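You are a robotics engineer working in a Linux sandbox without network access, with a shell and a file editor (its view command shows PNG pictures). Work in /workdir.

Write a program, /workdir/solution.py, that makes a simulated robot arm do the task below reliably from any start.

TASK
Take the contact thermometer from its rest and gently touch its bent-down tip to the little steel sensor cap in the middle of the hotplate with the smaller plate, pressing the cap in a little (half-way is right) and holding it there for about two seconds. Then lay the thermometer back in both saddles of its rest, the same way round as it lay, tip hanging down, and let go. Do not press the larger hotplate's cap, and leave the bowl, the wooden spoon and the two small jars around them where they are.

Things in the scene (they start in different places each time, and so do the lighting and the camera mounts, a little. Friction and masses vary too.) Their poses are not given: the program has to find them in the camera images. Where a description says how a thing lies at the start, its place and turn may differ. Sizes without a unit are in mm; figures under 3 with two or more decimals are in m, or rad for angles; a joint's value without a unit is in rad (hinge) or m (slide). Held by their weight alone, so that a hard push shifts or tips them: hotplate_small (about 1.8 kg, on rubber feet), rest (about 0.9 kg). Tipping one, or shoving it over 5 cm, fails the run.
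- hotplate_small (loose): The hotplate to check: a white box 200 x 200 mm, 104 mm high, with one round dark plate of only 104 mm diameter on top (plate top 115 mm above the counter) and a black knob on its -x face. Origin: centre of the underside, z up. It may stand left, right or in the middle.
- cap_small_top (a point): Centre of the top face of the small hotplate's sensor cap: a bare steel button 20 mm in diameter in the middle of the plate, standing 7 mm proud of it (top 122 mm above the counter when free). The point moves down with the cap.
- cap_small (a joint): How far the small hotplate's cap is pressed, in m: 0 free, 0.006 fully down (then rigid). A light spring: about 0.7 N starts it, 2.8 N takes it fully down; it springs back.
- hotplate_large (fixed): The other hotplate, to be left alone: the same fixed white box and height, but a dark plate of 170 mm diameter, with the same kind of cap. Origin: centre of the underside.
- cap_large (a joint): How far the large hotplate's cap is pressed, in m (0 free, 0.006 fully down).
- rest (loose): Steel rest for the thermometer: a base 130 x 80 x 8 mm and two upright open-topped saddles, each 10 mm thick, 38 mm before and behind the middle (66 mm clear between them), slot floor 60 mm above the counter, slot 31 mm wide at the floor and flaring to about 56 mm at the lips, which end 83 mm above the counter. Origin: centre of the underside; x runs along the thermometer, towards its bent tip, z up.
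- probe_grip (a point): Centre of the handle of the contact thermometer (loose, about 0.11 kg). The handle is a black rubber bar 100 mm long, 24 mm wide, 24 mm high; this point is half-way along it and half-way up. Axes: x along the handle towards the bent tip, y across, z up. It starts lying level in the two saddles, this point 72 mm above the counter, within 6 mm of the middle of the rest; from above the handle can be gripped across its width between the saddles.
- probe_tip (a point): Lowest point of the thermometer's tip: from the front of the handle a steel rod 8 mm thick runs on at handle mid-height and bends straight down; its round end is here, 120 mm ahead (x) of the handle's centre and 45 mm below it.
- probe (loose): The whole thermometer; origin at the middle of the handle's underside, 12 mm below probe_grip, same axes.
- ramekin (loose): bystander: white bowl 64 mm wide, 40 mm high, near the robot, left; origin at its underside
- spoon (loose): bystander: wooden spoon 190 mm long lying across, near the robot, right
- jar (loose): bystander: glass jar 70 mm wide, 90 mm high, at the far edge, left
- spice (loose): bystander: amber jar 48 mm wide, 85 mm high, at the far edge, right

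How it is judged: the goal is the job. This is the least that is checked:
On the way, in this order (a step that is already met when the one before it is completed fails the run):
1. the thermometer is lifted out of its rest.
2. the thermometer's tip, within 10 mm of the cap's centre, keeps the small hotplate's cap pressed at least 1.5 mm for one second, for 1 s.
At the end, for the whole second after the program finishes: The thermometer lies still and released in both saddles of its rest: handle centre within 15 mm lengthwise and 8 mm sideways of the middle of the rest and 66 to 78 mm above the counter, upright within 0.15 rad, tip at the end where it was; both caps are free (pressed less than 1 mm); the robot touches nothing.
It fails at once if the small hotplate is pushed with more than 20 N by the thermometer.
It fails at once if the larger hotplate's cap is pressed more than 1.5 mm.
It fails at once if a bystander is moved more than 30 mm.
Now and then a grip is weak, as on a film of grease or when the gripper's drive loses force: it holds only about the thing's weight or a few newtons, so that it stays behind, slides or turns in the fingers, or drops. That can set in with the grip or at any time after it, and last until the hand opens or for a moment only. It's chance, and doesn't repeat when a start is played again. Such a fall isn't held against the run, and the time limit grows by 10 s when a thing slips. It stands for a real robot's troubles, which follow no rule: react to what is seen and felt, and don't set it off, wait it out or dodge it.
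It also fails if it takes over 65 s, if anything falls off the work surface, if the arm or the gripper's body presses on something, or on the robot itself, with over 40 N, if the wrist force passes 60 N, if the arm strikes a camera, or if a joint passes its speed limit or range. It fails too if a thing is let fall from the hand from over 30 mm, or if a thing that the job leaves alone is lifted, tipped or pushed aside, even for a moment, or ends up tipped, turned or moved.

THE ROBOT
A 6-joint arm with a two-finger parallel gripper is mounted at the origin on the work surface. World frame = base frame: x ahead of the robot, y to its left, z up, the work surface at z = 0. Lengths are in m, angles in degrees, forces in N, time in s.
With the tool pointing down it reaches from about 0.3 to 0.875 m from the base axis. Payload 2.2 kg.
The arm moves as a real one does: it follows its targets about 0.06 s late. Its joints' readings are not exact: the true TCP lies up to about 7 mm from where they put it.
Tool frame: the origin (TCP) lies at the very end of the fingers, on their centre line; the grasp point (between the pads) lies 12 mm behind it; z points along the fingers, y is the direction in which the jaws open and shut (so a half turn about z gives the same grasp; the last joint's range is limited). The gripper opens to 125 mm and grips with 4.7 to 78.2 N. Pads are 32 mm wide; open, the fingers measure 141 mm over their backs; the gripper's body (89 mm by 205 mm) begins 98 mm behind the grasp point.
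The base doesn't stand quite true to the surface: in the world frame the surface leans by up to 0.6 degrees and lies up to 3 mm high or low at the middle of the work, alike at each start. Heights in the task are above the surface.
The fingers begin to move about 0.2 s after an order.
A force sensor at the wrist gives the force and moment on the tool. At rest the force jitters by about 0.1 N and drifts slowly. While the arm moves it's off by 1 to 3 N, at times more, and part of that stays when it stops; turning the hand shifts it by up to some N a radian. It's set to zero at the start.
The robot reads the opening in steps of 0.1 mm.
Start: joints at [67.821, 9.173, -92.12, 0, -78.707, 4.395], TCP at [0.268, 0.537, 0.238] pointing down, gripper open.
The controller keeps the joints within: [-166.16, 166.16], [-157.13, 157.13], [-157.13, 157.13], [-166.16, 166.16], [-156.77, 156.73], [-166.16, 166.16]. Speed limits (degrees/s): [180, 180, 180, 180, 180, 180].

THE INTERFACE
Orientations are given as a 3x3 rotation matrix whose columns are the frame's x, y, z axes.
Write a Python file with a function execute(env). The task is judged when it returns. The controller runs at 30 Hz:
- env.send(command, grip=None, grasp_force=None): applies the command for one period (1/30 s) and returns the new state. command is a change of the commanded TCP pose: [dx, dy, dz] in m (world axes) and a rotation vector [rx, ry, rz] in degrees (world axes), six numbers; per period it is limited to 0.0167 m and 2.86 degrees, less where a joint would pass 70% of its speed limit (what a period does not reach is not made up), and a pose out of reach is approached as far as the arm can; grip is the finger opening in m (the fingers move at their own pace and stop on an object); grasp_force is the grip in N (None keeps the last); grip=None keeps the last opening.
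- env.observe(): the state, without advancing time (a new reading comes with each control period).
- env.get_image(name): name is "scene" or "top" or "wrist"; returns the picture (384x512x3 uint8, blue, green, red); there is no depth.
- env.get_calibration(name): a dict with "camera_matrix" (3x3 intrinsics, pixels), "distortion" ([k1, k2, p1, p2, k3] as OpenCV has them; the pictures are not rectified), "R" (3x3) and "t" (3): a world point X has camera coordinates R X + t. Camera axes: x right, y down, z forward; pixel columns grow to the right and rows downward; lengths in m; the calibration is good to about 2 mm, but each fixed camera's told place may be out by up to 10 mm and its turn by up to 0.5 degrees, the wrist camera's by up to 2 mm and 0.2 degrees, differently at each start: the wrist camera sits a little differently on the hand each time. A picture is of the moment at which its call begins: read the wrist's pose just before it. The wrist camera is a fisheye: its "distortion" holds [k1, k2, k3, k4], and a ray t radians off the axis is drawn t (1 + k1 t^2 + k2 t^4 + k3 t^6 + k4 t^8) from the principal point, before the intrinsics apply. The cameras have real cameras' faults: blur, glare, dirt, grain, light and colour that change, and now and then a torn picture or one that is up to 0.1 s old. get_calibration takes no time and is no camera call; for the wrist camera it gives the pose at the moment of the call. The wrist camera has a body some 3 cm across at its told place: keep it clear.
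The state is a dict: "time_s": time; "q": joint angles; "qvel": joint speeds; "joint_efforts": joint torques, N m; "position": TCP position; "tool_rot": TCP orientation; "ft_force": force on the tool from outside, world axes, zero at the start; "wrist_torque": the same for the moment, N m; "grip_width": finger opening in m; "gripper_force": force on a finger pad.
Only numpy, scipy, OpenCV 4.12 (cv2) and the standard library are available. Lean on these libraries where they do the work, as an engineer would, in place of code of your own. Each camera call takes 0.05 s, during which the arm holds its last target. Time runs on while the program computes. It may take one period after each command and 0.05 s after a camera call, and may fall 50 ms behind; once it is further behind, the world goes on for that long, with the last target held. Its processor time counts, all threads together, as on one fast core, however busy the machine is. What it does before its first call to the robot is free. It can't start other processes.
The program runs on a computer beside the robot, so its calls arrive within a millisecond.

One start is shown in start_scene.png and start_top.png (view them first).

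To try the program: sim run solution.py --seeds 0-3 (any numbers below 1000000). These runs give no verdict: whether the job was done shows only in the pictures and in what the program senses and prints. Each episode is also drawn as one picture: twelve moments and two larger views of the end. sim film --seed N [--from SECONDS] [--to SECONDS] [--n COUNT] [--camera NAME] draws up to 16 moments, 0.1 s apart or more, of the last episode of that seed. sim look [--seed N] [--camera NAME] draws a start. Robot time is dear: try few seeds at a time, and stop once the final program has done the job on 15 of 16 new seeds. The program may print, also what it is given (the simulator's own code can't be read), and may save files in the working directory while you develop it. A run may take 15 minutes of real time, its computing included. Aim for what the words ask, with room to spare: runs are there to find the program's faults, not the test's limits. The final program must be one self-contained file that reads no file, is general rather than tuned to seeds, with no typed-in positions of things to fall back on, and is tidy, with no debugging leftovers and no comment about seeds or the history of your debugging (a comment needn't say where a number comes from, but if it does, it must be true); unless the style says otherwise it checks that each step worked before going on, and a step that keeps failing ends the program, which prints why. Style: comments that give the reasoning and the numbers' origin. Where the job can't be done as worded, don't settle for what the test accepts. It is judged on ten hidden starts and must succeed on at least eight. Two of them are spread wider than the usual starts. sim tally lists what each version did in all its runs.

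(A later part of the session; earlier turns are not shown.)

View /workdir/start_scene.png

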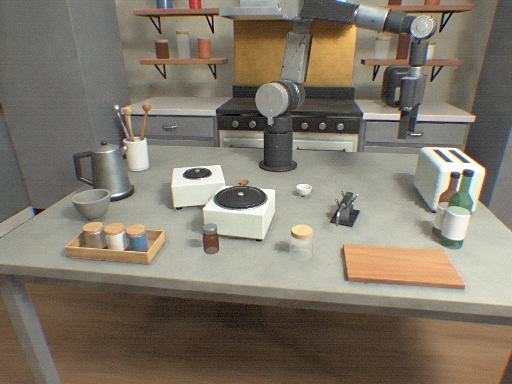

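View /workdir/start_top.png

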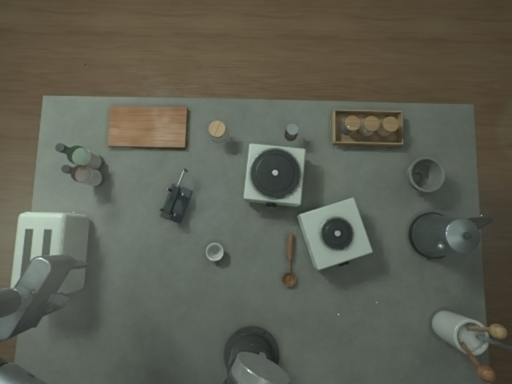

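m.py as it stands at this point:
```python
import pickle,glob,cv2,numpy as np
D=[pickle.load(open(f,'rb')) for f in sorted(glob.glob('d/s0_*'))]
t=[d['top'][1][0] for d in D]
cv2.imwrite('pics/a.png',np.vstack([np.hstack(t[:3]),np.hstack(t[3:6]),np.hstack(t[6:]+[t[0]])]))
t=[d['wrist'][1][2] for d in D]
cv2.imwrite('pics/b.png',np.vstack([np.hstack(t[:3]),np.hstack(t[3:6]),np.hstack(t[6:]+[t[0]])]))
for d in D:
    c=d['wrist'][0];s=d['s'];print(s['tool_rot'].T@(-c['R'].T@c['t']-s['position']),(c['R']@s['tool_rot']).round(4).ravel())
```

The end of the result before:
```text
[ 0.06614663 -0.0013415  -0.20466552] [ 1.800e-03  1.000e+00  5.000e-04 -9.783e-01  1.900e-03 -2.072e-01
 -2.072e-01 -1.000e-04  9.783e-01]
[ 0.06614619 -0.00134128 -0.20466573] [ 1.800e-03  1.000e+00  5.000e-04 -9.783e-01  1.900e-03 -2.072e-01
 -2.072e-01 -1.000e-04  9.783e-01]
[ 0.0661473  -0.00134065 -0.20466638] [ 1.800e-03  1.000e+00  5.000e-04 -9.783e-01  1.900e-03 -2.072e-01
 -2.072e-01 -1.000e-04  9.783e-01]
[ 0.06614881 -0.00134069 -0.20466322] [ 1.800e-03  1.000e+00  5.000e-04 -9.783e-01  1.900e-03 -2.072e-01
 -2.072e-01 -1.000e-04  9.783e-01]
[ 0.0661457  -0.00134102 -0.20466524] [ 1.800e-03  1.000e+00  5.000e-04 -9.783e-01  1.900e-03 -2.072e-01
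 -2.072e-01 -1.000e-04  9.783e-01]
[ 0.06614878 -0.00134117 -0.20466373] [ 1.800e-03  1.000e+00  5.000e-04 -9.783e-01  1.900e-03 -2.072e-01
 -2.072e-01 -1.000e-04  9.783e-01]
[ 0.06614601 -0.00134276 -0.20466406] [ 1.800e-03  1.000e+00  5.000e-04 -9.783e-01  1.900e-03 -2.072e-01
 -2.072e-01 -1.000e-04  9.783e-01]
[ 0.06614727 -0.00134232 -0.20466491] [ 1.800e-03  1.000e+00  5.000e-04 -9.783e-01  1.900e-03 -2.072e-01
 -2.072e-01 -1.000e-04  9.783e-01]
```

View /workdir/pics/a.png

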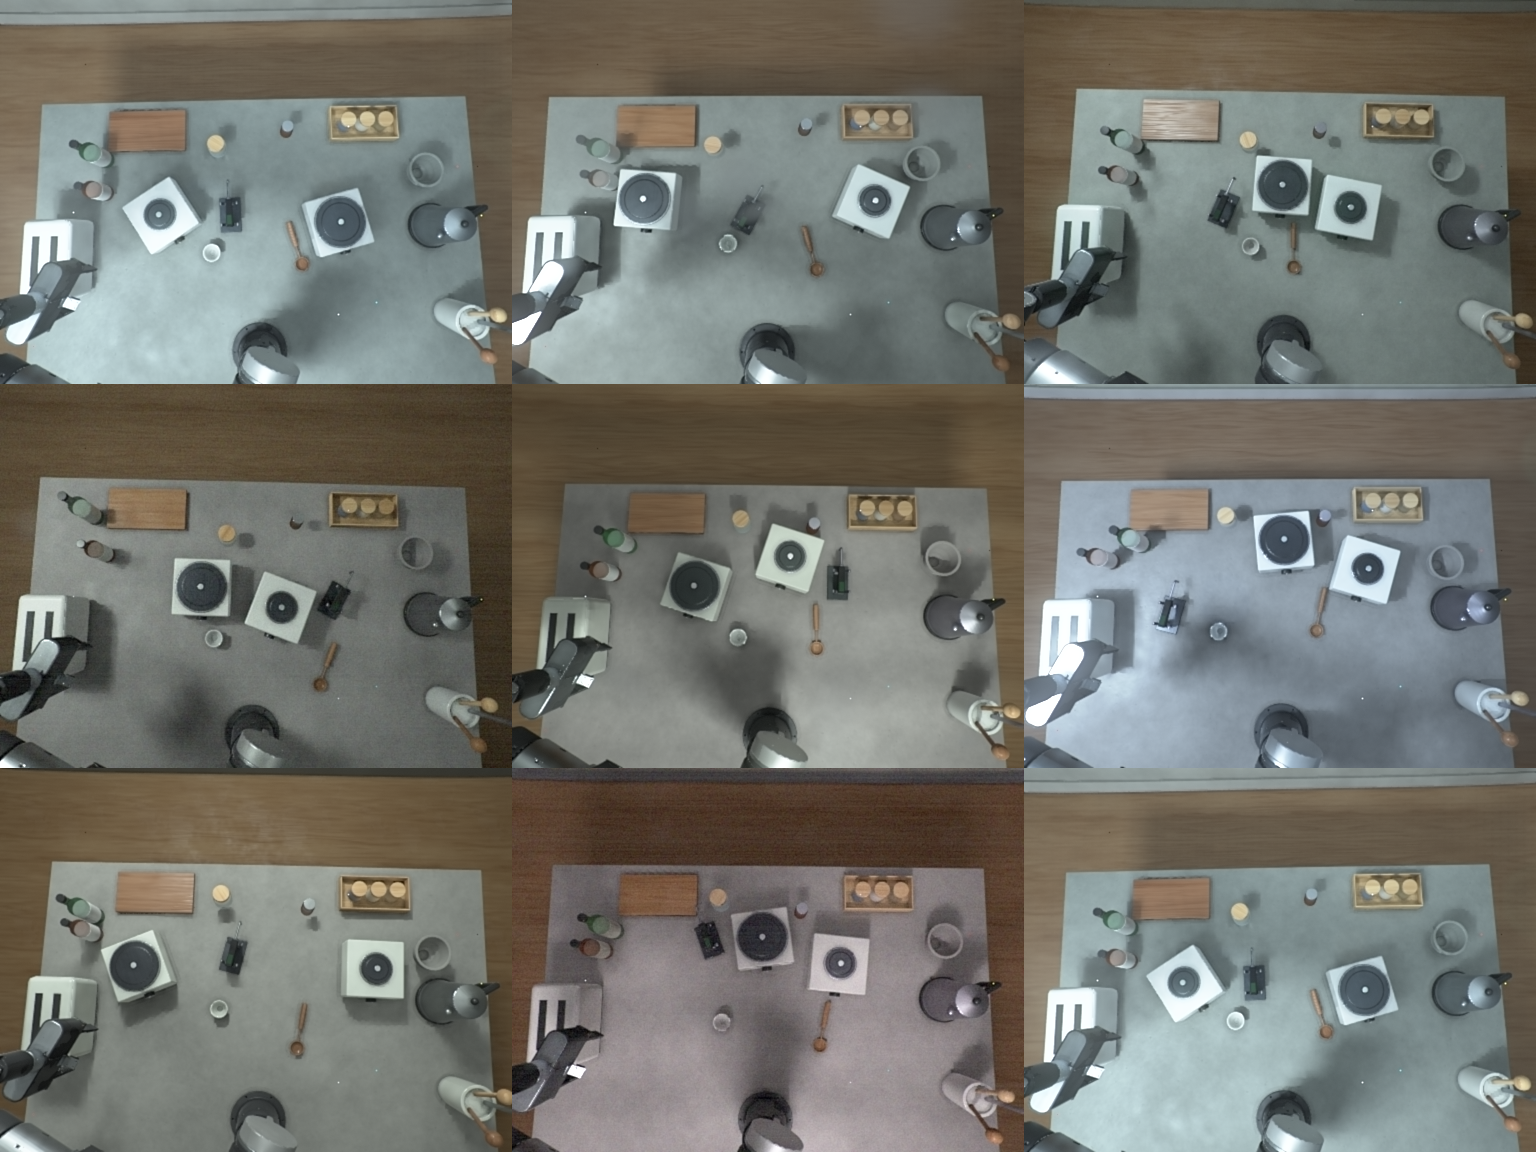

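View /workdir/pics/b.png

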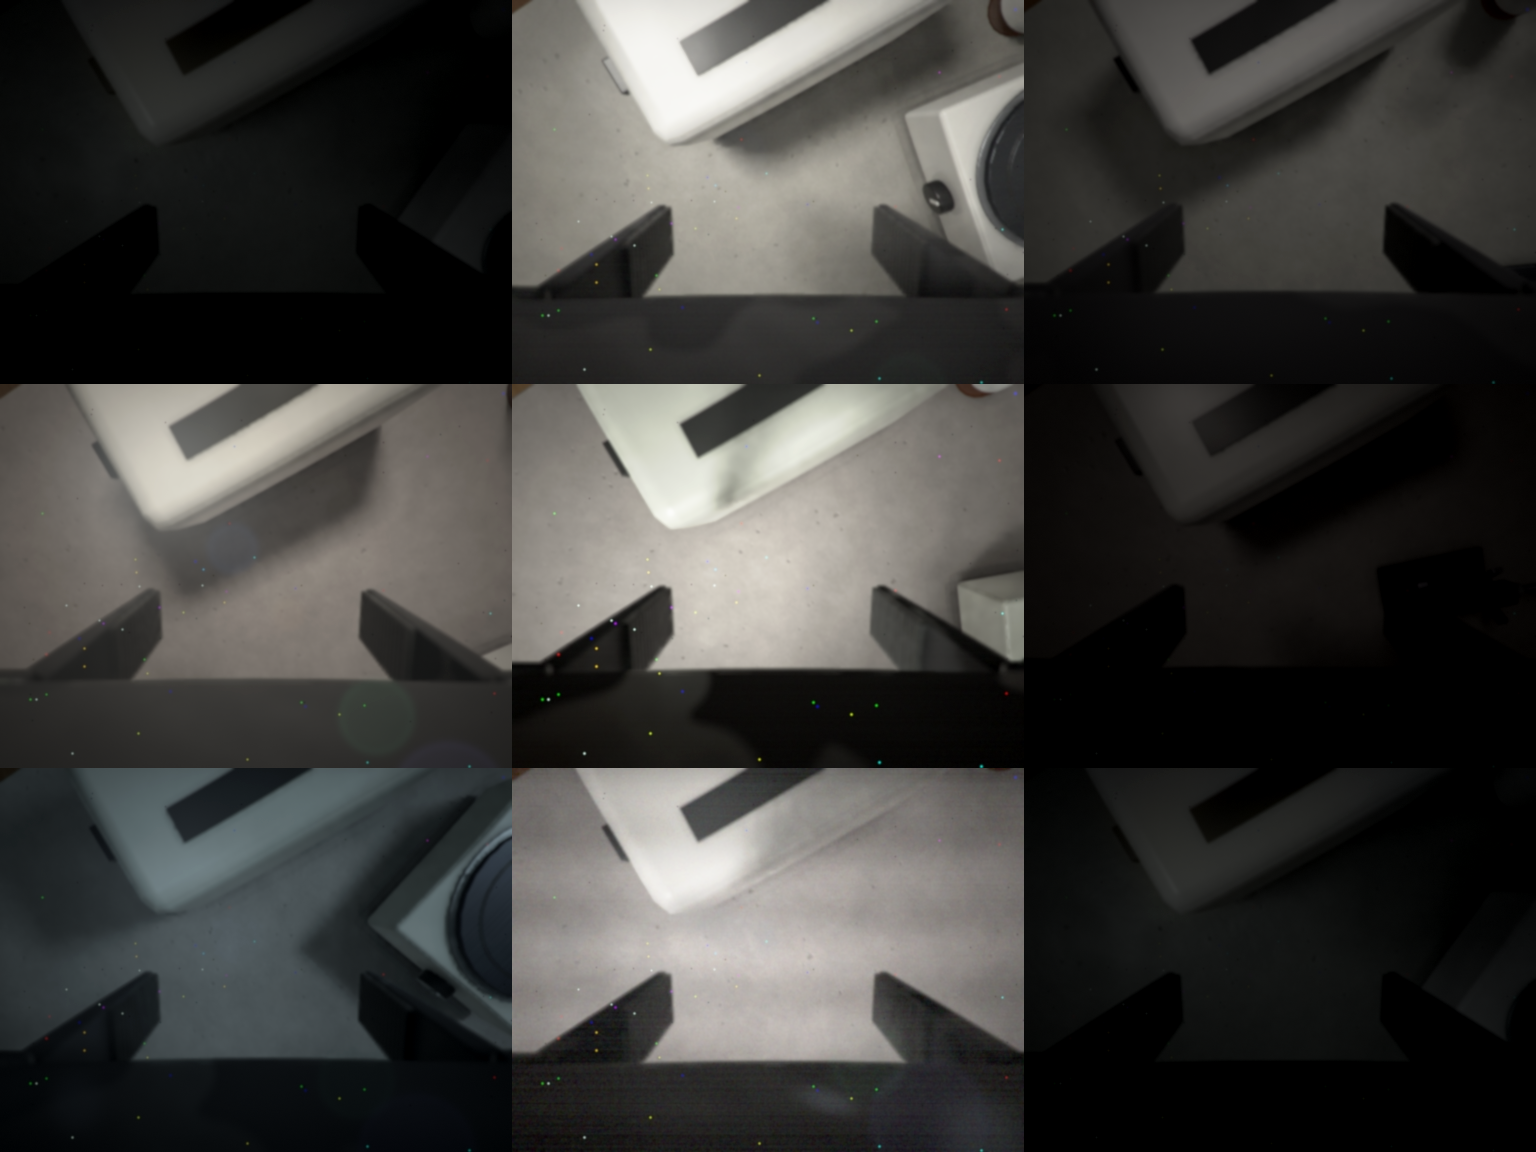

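```bash
cd /workdir; cat > m.py <<'E'
import pickle,glob,cv2,numpy as np
D=[pickle.load(open(f,'rb')) for f in sorted(glob.glob('d/s0_*'))]
P=[(231,210),(237,210),(199,205),(335,215),(326,194),(148,225),(233,185),(198,168)]
t=[cv2.resize(np.mean(d['top'][1],0).astype(np.uint8)[y-45:y+35,x-40:x+40],None,fx=5,fy=5,interpolation=cv2.INTER_CUBIC) for d,(x,y) in zip(D,P)]
cv2.imwrite('pics/a.png',np.vstack([np.hstack(t[:4]),np.hstack(t[4:])]))
for d in D: print([round(i.mean(),1) for i in d['wrist'][1]],[round(i.mean(),1) for i in d['top'][1]])
t=[np.clip(D[k]['wrist'][1][2]*(90/D[k]['wrist'][1][2].mean()),0,255).astype(np.uint8) for k in (0,5)]
cv2.imwrite('pics/b.png',np.hstack(t))
E
python3 m.py
```

View /workdir/pics/a.png

View /workdir/pics/b.png

```text
[np.float64(9.9), np.float64(9.9), np.float64(9.9)] [np.float64(133.1), np.float64(123.5), np.float64(118.7)]
[np.float64(104.1), np.float64(109.5), np.float64(109.5)] [np.float64(114.9), np.float64(114.9), np.float64(114.9)]
[np.float64(42.3), np.float64(39.0), np.float64(38.7)] [np.float64(106.6), np.float64(105.5), np.float64(106.6)]
[np.float64(102.2), np.float64(102.2), np.float64(91.8)] [np.float64(92.4), np.float64(97.2), np.float64(92.4)]
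[np.float64(110.0), np.float64(109.4), np.float64(110.0)] [np.float64(103.7), np.float64(103.6), np.float64(102.7)]
[np.float64(8.8), np.float64(8.8), np.float64(9.5)] [np.float64(131.1), np.float64(138.2), np.float64(132.7)]
[np.float64(46.9), np.float64(46.9), np.float64(47.0)] [np.float64(110.4), np.float64(102.8), np.float64(102.8)]
[np.float64(115.2), np.float64(114.9), np.float64(115.7)] [np.float64(102.3), np.float64(102.5), np.float64(102.2)]
```

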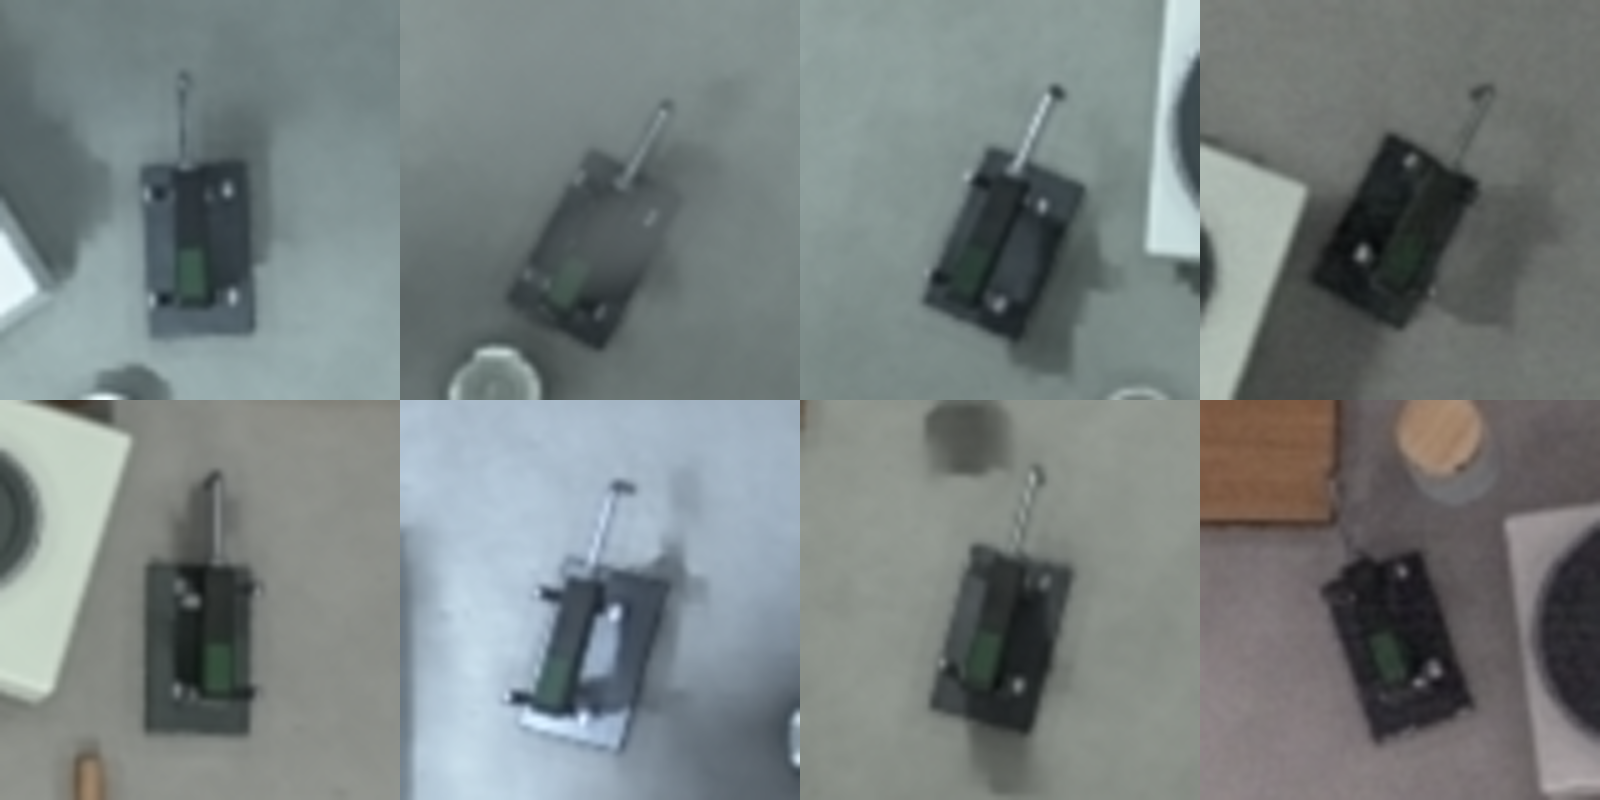

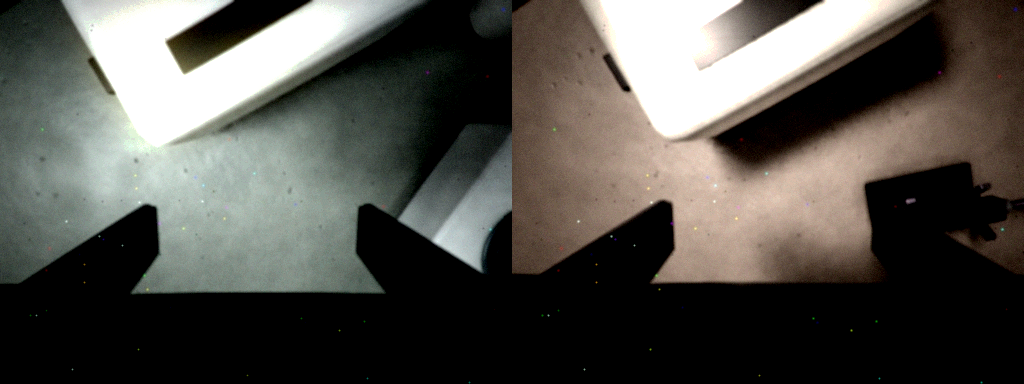

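```bash
cd /workdir; cat > lib.py <<'E'
import numpy as np, cv2
from scipy.spatial.transform import Rotation as Rot
from scipy import ndimage, optimize

class View:
    def __init__(self, img, cal, fisheye):
        self.img=img; self.K=np.array(cal['camera_matrix'],float); self.D=np.array(cal['distortion'],float)
        self.R=np.array(cal['R'],float); self.t=np.array(cal['t'],float); self.fisheye=fisheye
        self.centre=-self.R.T@self.t
    def project(self,P):
        c=P@self.R.T+self.t
        xy=c[...,:2]/np.maximum(c[...,2:],1e-3)
        r2=(xy**2).sum(-1,keepdims=True)
        if self.fisheye:
            r=np.sqrt(r2)+1e-9; th=np.arctan(r); t2=np.minimum(th*th,0.5); k=self.D
            xy=xy*(th*(1+t2*(k[0]+t2*(k[1]+t2*(k[2]+t2*k[3]))))/r)
        else:
            k=self.D; xy=xy*(1+r2*(k[0]+r2*(k[1]+r2*k[4])))
        return xy*[self.K[0,0],self.K[1,1]]+self.K[:2,2]
    def plan(self,im,z,xs,ys):
        X,Y=np.meshgrid(xs,ys,indexing='ij')
        uv=self.project(np.stack([X,Y,np.full_like(X,z)],-1)).astype(np.float32)
        return cv2.remap(im,uv,None,cv2.INTER_LINEAR,borderMode=cv2.BORDER_REPLICATE)

STEP=0.003
XS=np.arange(0.22,0.95,STEP); YS=np.arange(-0.62,0.62,STEP)
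def loggray(img): return np.log(img.astype(np.float32).mean(2)+8)
def find_plates(v):
    g=v.plan(loggray(v.img),0.11,XS,YS)
    out=[]
    for r in (0.052,0.085):
        sc=[]
        for a in np.arange(0,2*np.pi,np.pi/8):
            d=np.array([np.cos(a),np.sin(a)])/STEP
            sh=lambda q: cv2.warpAffine(g,np.float32([[1,0,-q*d[1]],[0,1,-q*d[0]]]),g.shape[::-1],borderMode=cv2.BORDER_REPLICATE)
            sc.append(np.clip(sh(r+0.007)-sh(r-0.007),-0.5,0.5))
        s=cv2.GaussianBlur(np.mean(sc,0),(0,0),1.5)
        i,j=np.unravel_index(s.argmax(),s.shape)
        s2=s.copy(); cv2.circle(s2,(int(j),int(i)),20,-1,-1)
        out.append((np.array([XS[i],YS[j]]),s.max(),s2.max()))
    return out
def edge_field(g,soft):
    gx=cv2.Sobel(g,cv2.CV_32F,0,1)/8; gy=cv2.Sobel(g,cv2.CV_32F,1,0)/8
    m=gx*gx+gy*gy+soft**2
    return (gx*gx-gy*gy)/m,2*gx*gy/m
def rect(x0,x1,hw): return [((x0,-hw),(x1,-hw)),((x0,hw),(x1,hw)),((x0,-hw),(x0,hw)),((x1,-hw),(x1,hw))]
def find_rest(v,plates):
    g=loggray(v.img)
    layers=[(0.006,rect(-.065,.065,.04)),(0.084,rect(-.05,.05,.012)),(0.072,[((.06,-.004),(.12,-.004)),((.06,.004),(.12,.004))])]
    F=[edge_field(v.plan(g,z,XS,YS),0.03) for z,_ in layers]
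    dark=v.plan(g,0.084,XS,YS); dark=np.clip(cv2.blur(dark,(61,61))-dark,-0.4,0.4)
    X,Y=np.meshgrid(XS,YS,indexing='ij')
    free=(X>0.33)&(X<0.82)&(abs(Y)<0.5)
    for p in plates: free&=np.hypot(X-p[0],Y-p[1])>0.125
    res=[]
    for yaw in np.radians(np.arange(-90,91,6)):
        R=np.array([[np.cos(yaw),-np.sin(yaw)],[np.sin(yaw),np.cos(yaw)]])
        px=lambda p: tuple(int(q) for q in np.round((R@p/STEP+45)[::-1]*16))
        s=0
        for (z,segs),f in zip(layers,F):
            k=np.zeros((2,91,91),np.float32)
            for a,b in segs:
                m=np.zeros((91,91),np.uint8); cv2.line(m,px(np.array(a)),px(np.array(b)),255,1,cv2.LINE_AA,4)
                d=R@np.subtract(b,a); an=2*np.arctan2(d[1],d[0])+np.pi
                k[0]+=m/255*np.cos(an); k[1]+=m/255*np.sin(an)
            s=s+cv2.filter2D(f[0],-1,k[0])+cv2.filter2D(f[1],-1,k[1])
        m=np.zeros((91,91),np.uint8); cv2.line(m,px(np.array([-.04,0])),px(np.array([.04,0])),1,6,8,4)
        s=s/300+cv2.filter2D(dark,-1,m.astype(np.float32)/m.sum())*0.5
        res.append((np.where(free,s,-1),yaw))
    S=np.array([r[0] for r in res]); k,i,j=np.unravel_index(S.argmax(),S.shape)
    s2=S.max(0).astype(np.float32); cv2.circle(s2,(int(j),int(i)),25,-1,-1)
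    return np.array([XS[i],YS[j]]),res[k][1],S.max(),s2.max()

def down(yaw):
    c,s=np.cos(yaw),np.sin(yaw); return np.array([[c,s,0],[s,-c,0],[0,0,-1.]])
class Arm:
    def __init__(s,env):
        s.env=env; s.s=env.observe(); s.p=s.s['position'].copy(); s.R=s.s['tool_rot'].copy(); s.log=[]
    def step(s,p=None,R=None,**k):
        p=s.p if p is None else p; R=s.R if R is None else R
        s.s=s.env.send(np.r_[p-s.p,Rot.from_matrix(R@s.R.T).as_rotvec(degrees=True)],**k); s.p=p; s.R=R; s.log.append(dict(s.s,cmd=p))
    def wait(s,t,**k):
        for _ in range(round(t*30)): s.step(**k)
    def move(s,p,R=None,v=0.3):
        p=np.array(p,float); R=s.R if R is None else R; p0,R0=s.p,s.R; rv=Rot.from_matrix(R@R0.T).as_rotvec()
        d=np.linalg.norm(p-p0); T=max(1.57*d/v,1.57*np.linalg.norm(rv)/1.2,np.sqrt(4.93*d/1.0),0.1); n=int(np.ceil(T*30))
        for i in range(1,n+1):
            u=(1-np.cos(np.pi*i/n))/2; s.step(p0+u*(p-p0),Rot.from_rotvec(u*rv).as_matrix()@R0)
    def shot(s,name='wrist',n=3):
        st=s.env.observe(); c=s.env.get_calibration(name); return dict(s=st,c=c,im=[s.env.get_image(name) for _ in range(n)])
E
cat > m.py <<'E'
import pickle,glob,time
from lib import *
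cv2.setNumThreads(1)
D=[pickle.load(open(f,'rb')) for f in sorted(glob.glob('d/s0_*'))]
for d in D:
    v=View(np.median(d['top'][1],0),d['top'][0],False);t=time.time()
    p=find_plates(v); t1=time.time(); r=find_rest(v,[q[0] for q in p]); print(np.round(np.hstack([*p[0],*p[1]]),3),np.round(np.hstack(r),3),v.project(np.r_[r[0],.04]).round(),round(t1-t,2),round(time.time()-t1,2))
E
python3 m.py
```

```text
[ 0.49   0.352  0.44   0.265  0.451 -0.275  0.432  0.261] [0.49  0.112 0.    0.908 0.484] [230. 214.] 0.05 1.32
[ 0.538 -0.371  0.462  0.209  0.553  0.421  0.421  0.248] [ 0.499  0.07  -0.524  0.492  0.486] [235. 214.] 0.04 1.34
[ 0.502 -0.23   0.46   0.283  0.574  0.01   0.453  0.255] [ 0.487  0.232 -0.314  0.95   0.6  ] [198. 209.] 0.04 1.29
[ 0.466 -0.092  0.464  0.31   0.535  0.19   0.459  0.265] [ 0.496 -0.305 -0.524  0.903  0.517] [336. 216.] 0.04 1.32
[ 0.637 -0.062  0.469  0.233  0.529  0.274  0.466  0.247] [ 0.556 -0.248  0.     0.982  0.501] [327. 197.] 0.04 1.28
[ 0.577 -0.308  0.461  0.294  0.685 -0.017  0.46   0.252] [ 0.433  0.403 -0.209  0.793  0.537] [145. 230.] 0.04 1.29
[ 0.547 -0.398  0.457  0.286  0.529  0.439  0.454  0.24 ] [ 0.589  0.109 -0.209  0.996  0.642] [232. 186.] 0.04 1.29
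[ 0.565 -0.26   0.466  0.274  0.652  0.013  0.469  0.259] [0.655 0.217 0.314 0.819 0.489] [195. 170.] 0.04 1.29
```

```bash
cd /workdir; (cat lib.py; cat <<'E'
import pickle,os
def execute(env):
    a=Arm(env); out={}
    t=a.shot('top'); out['top']=t; out['scene']=a.shot('scene'); v=View(np.median(t['im'],0),t['c'],False)
    p=find_plates(v); r=find_rest(v,[q[0] for q in p]); out['p']=p; out['r']=r
    a.move(a.p+[0,0,.03])
    a.move(np.r_[r[0],.25],down(r[1])); a.wait(.3); out['r1']=a.shot()
    a.move(np.r_[r[0],.15]); a.wait(.3); out['r2']=a.shot()
    a.step(grip=0.06); a.move(np.r_[r[0],.115]); a.wait(.6); out['r3']=a.shot()
    a.move(np.r_[r[0],.2])
    c=p[0][0]-0.12*np.array([np.cos(r[1]),np.sin(r[1])])
    a.step(grip=0.024);a.move(np.r_[c,.2]); a.wait(.3); out['h1']=a.shot()
    a.move(np.r_[c,.17]); a.wait(.5); out['h2']=a.shot()
    for i in range(60): a.step(a.p-[0,0,.004/30])
    a.wait(1)
    for i in range(4): a.move(a.p-[0,0,.001]); a.wait(.4)
    for i in range(4): a.move(a.p+[0,0,.001]); a.wait(.4)
    out['log']=a.log
    pickle.dump(out,open('d/s1_%.3f.pkl'%t['c']['t'][0],'wb')); print(t['c']['t'][0])
E
) > probe1.py; sim run probe1.py --seeds 0-7 | grep -v printed
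cat > m.py <<'E'
import pickle,glob,time
from lib import *
D=[pickle.load(open(f,'rb')) for f in sorted(glob.glob('d/s1_*'))]
def nz(i):
    i=np.median(i,0); print(round(i[:280].mean()),end=' '); return (255*np.clip(i/np.percentile(i,98),0,1)**.6).astype(np.uint8)
for n,sl in (('a',D[:4]),('b',D[4:])):
    cv2.imwrite(f'pics/{n}.png',np.vstack([np.hstack([nz(d[k]['im']) for k in ('r2','r3','h2')]) for d in sl]))
E
python3 m.py; python3 -c "import matplotlib"
```

View /workdir/pics/a.png

View /workdir/pics/b.png

```text
seed 0: ran (20.22 s, 1.41 s of it while the program computed)
  peaks (forces smoothed over 0.04 s; joint_speed as a share of its limit): {'wrist_N': 2.36, 'joint_speed': 0.2}
    0.0017766692543704577
seed 1: ran (19.44 s, 1.43 s of it while the program computed)
  peaks (forces smoothed over 0.04 s; joint_speed as a share of its limit): {'wrist_N': 2.33, 'joint_speed': 0.19}
    0.027321666952777966
seed 2: ran (21.62 s, 1.41 s of it while the program computed)
  peaks (forces smoothed over 0.04 s; joint_speed as a share of its limit): {'wrist_N': 2.38, 'joint_speed': 0.24}
    -0.011653080665137669
seed 3: ran (19.72 s, 1.38 s of it while the program computed)
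  peaks (forces smoothed over 0.04 s; joint_speed as a share of its limit): {'wrist_N': 2.34, 'joint_speed': 0.21}
    0.006298502283092816
seed 4: ran (20.77 s, 1.32 s of it while the program computed)
  peaks (forces smoothed over 0.04 s; joint_speed as a share of its limit): {'wrist_N': 2.38, 'joint_speed': 0.22}
    0.012386522804874194
seed 5: ran (20.7 s, 1.32 s of it while the program computed)
  peaks (forces smoothed over 0.04 s; joint_speed as a share of its limit): {'wrist_N': 2.33, 'joint_speed': 0.27}
    0.008829507280267473
seed 6: ran (20.95 s, 1.37 s of it while the program computed)
  peaks (forces smoothed over 0.04 s; joint_speed as a share of its limit): {'wrist_N': 2.42, 'joint_speed': 0.17}
    -0.01618143075935236
seed 7: ran (20.9 s, 1.35 s of it while the program computed)
  peaks (forces smoothed over 0.04 s; joint_speed as a share of its limit): {'wrist_N': 2.39, 'joint_speed': 0.18}
    0.002508289859882985
seed 0 drawn, picture: /workdir/pics/film_16_0.png
seed 1 drawn, picture: /workdir/pics/film_16_1.png
seed 2 drawn, picture: /workdir/pics/film_16_2.png
seed 3 drawn, picture: /workdir/pics/film_16_3.png
seed 4 drawn, picture: /workdir/pics/film_16_4.png
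seed 5 drawn, picture: /workdir/pics/film_16_5.png
seed 6 drawn, picture: /workdir/pics/film_16_6.png
seed 7 drawn, picture: /workdir/pics/film_16_7.png
8 run
114 116 107 149 154 135 123 132 122 62 60 58 52 55 51 12 13 11 154 166 129 13 14 11 
Traceback (most recent call last):
  File "<string>", line 1, in <module>
    import matplotlib
ModuleNotFoundError: No module named 'matplotlib'
```

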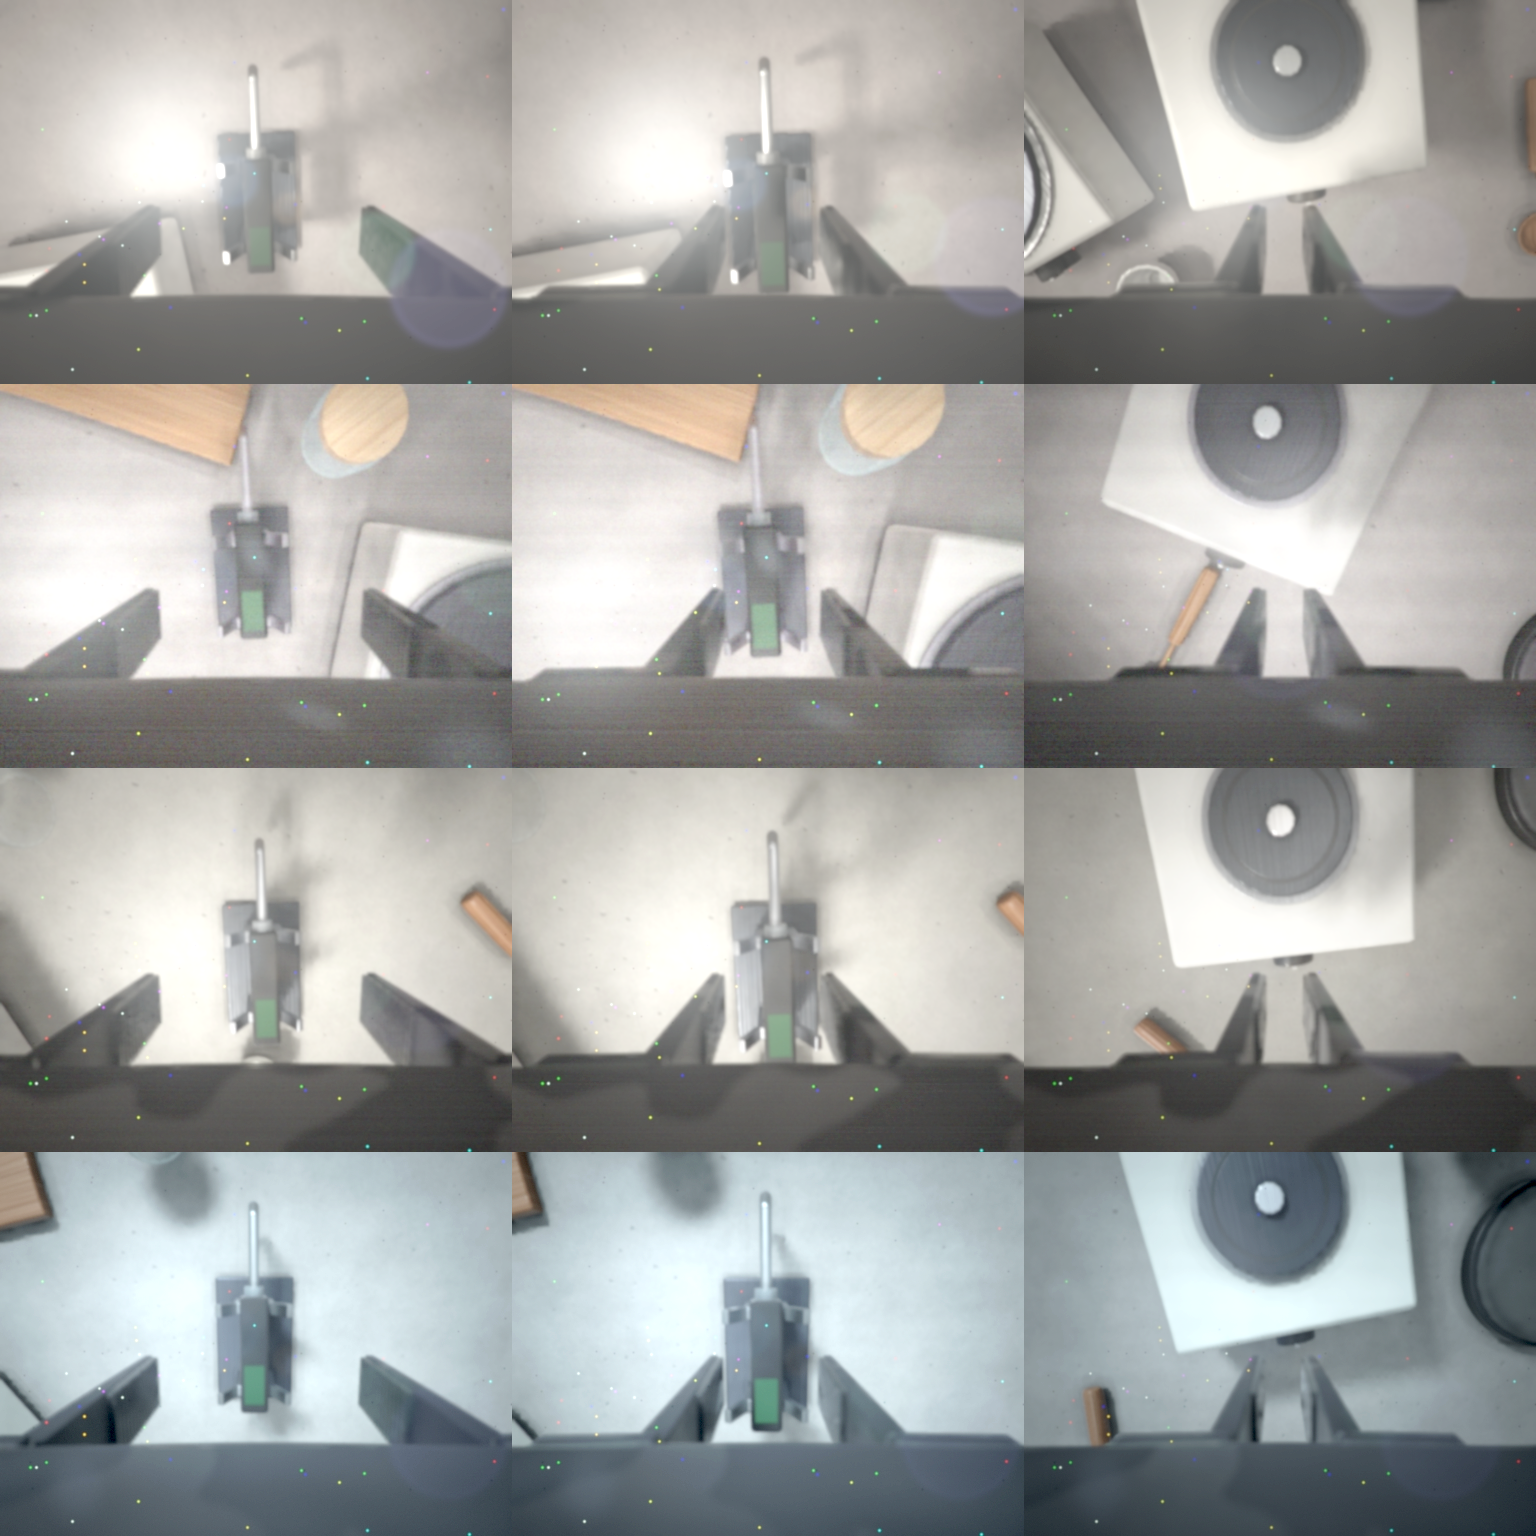

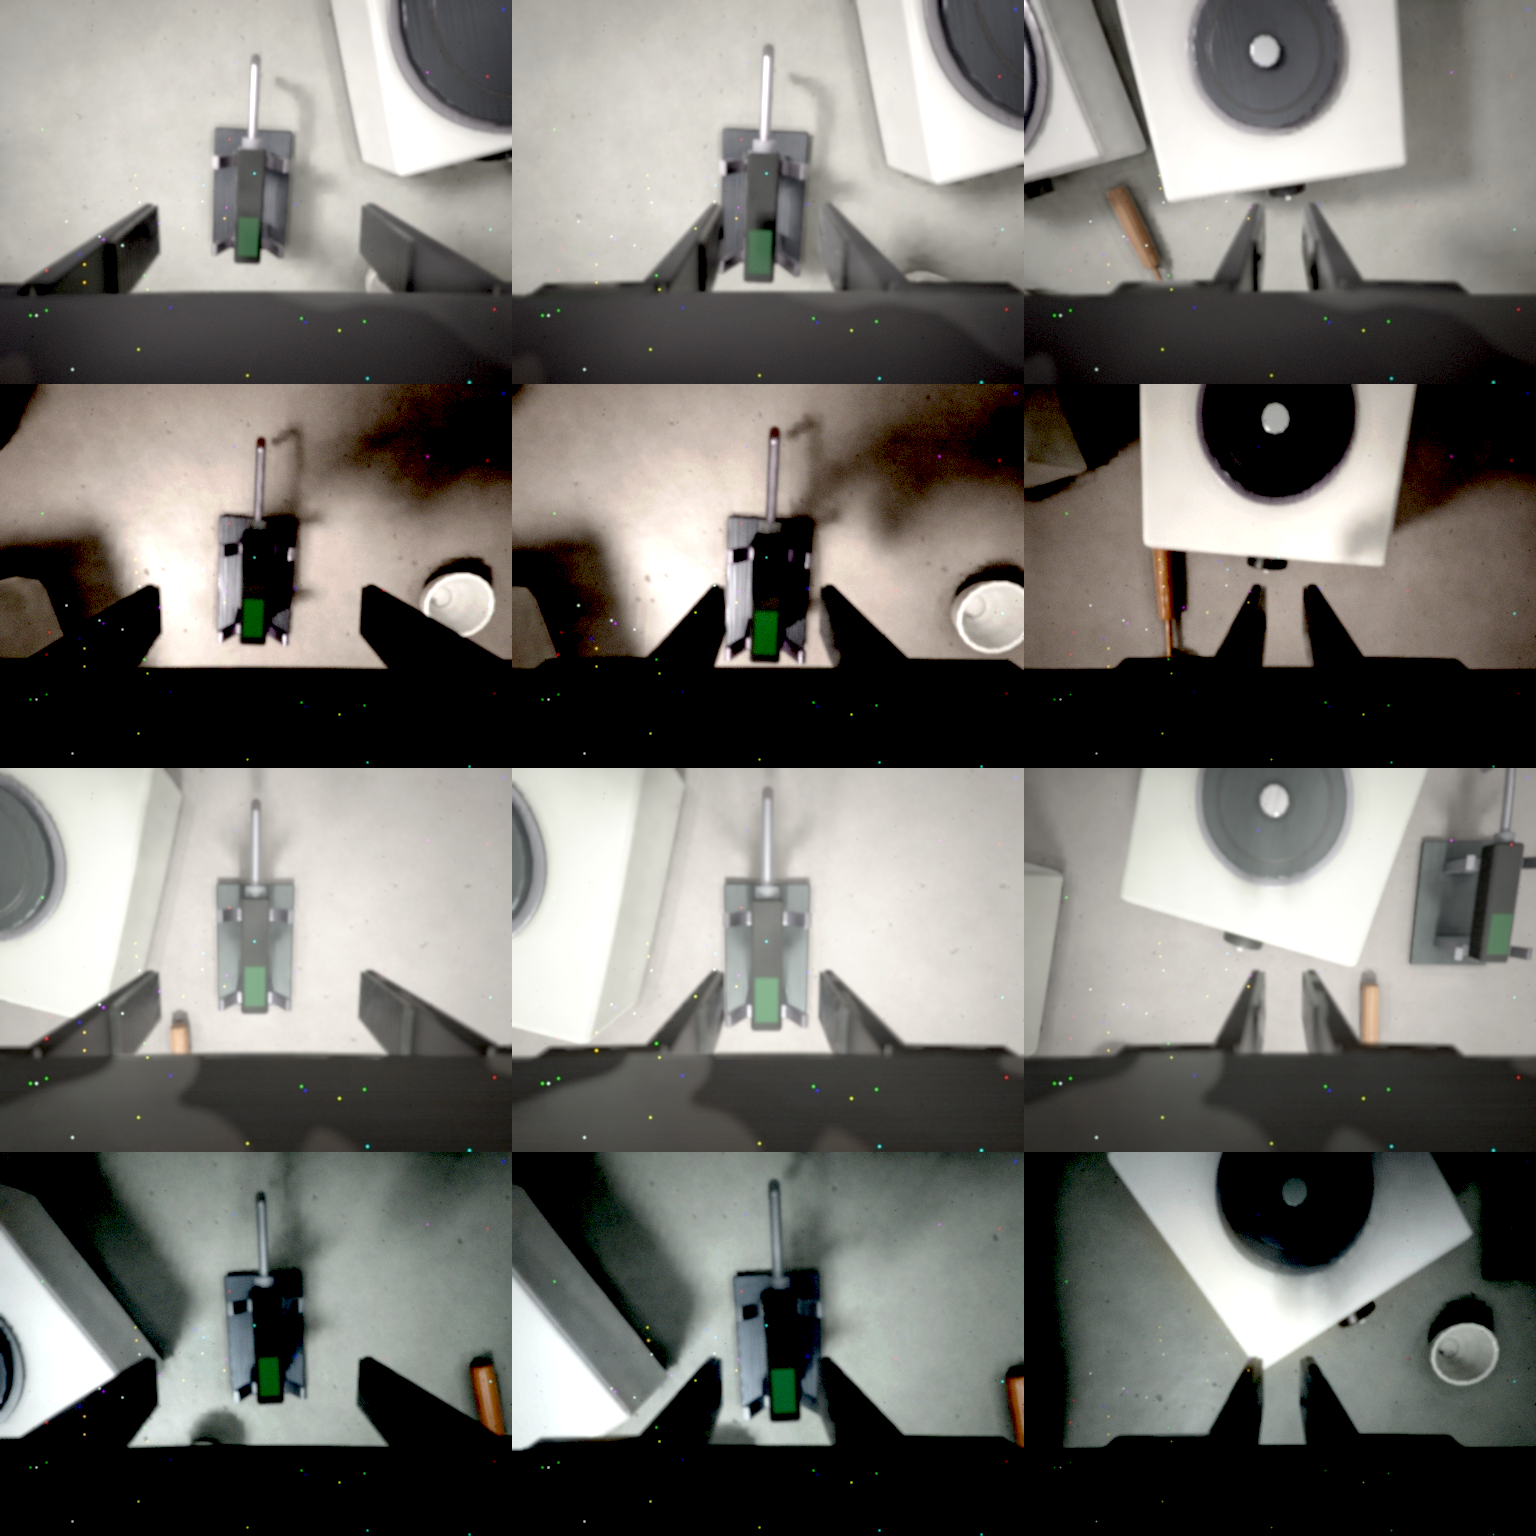

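```bash
cd /workdir; cat > plot.py <<'E'
import numpy as np,cv2
def plot(t,series,w=1500,h=170):
    out=[]
    for name,Y in series:
        Y=np.array(Y,float).reshape(len(t),-1); im=np.full((h,w,3),255,np.uint8); lo,hi=Y.min(),Y.max()+1e-9
        for s in np.arange(np.ceil(t[0]),t[-1]):
            x=int((s-t[0])/(t[-1]-t[0])*(w-1)); cv2.line(im,(x,0),(x,h),(225,)*3); cv2.putText(im,'%d'%s,(x,h-3),0,.35,(0,0,0))
        for k in range(Y.shape[1]):
            p=np.c_[(t-t[0])/(t[-1]-t[0])*(w-1),(hi-Y[:,k])/(hi-lo)*(h-10)+5].astype(np.int32)
            cv2.polylines(im,[p],False,[(0,0,255),(0,160,0),(255,0,0)][k%3],1,cv2.LINE_AA)
        cv2.putText(im,f'{name} [{lo:.4f},{hi:.4f}]',(5,14),0,.5,(0,0,0)); cv2.line(im,(0,h-1),(w,h-1),0); out.append(im)
    return np.vstack(out)
E
cat > m.py <<'E'
import pickle,glob,time
from lib import *
from plot import plot
D=[pickle.load(open(f,'rb')) for f in sorted(glob.glob('d/s1_*'))]
o=[]
for d,n in ((D[0],0),(D[0],-240),(D[5],-240)):
    L=d['log'][n:]; t=np.array([l['time_s'] for l in L]); g=lambda k:np.array([l[k] for l in L])
    o.append(plot(t,[('p-cmd',g('position')-g('cmd')),('F',g('ft_force')-g('ft_force')[0]),('T',g('wrist_torque')-g('wrist_torque')[0])],h=150))
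cv2.imwrite('pics/a.png',np.vstack(o))
o=[]
for k in (2,4,6,7):
    s=D[k]['r3']; i=np.mean(s['im'],0); i=(255*np.clip(i/np.percentile(i,98),0,1)**.6).astype(np.uint8)
    o.append(cv2.resize(i[10:300,205:305],None,fx=4,fy=4,interpolation=cv2.INTER_CUBIC))
cv2.imwrite('pics/b.png',np.hstack(o))
E
python3 m.py
```

View /workdir/pics/a.png

View /workdir/pics/b.png

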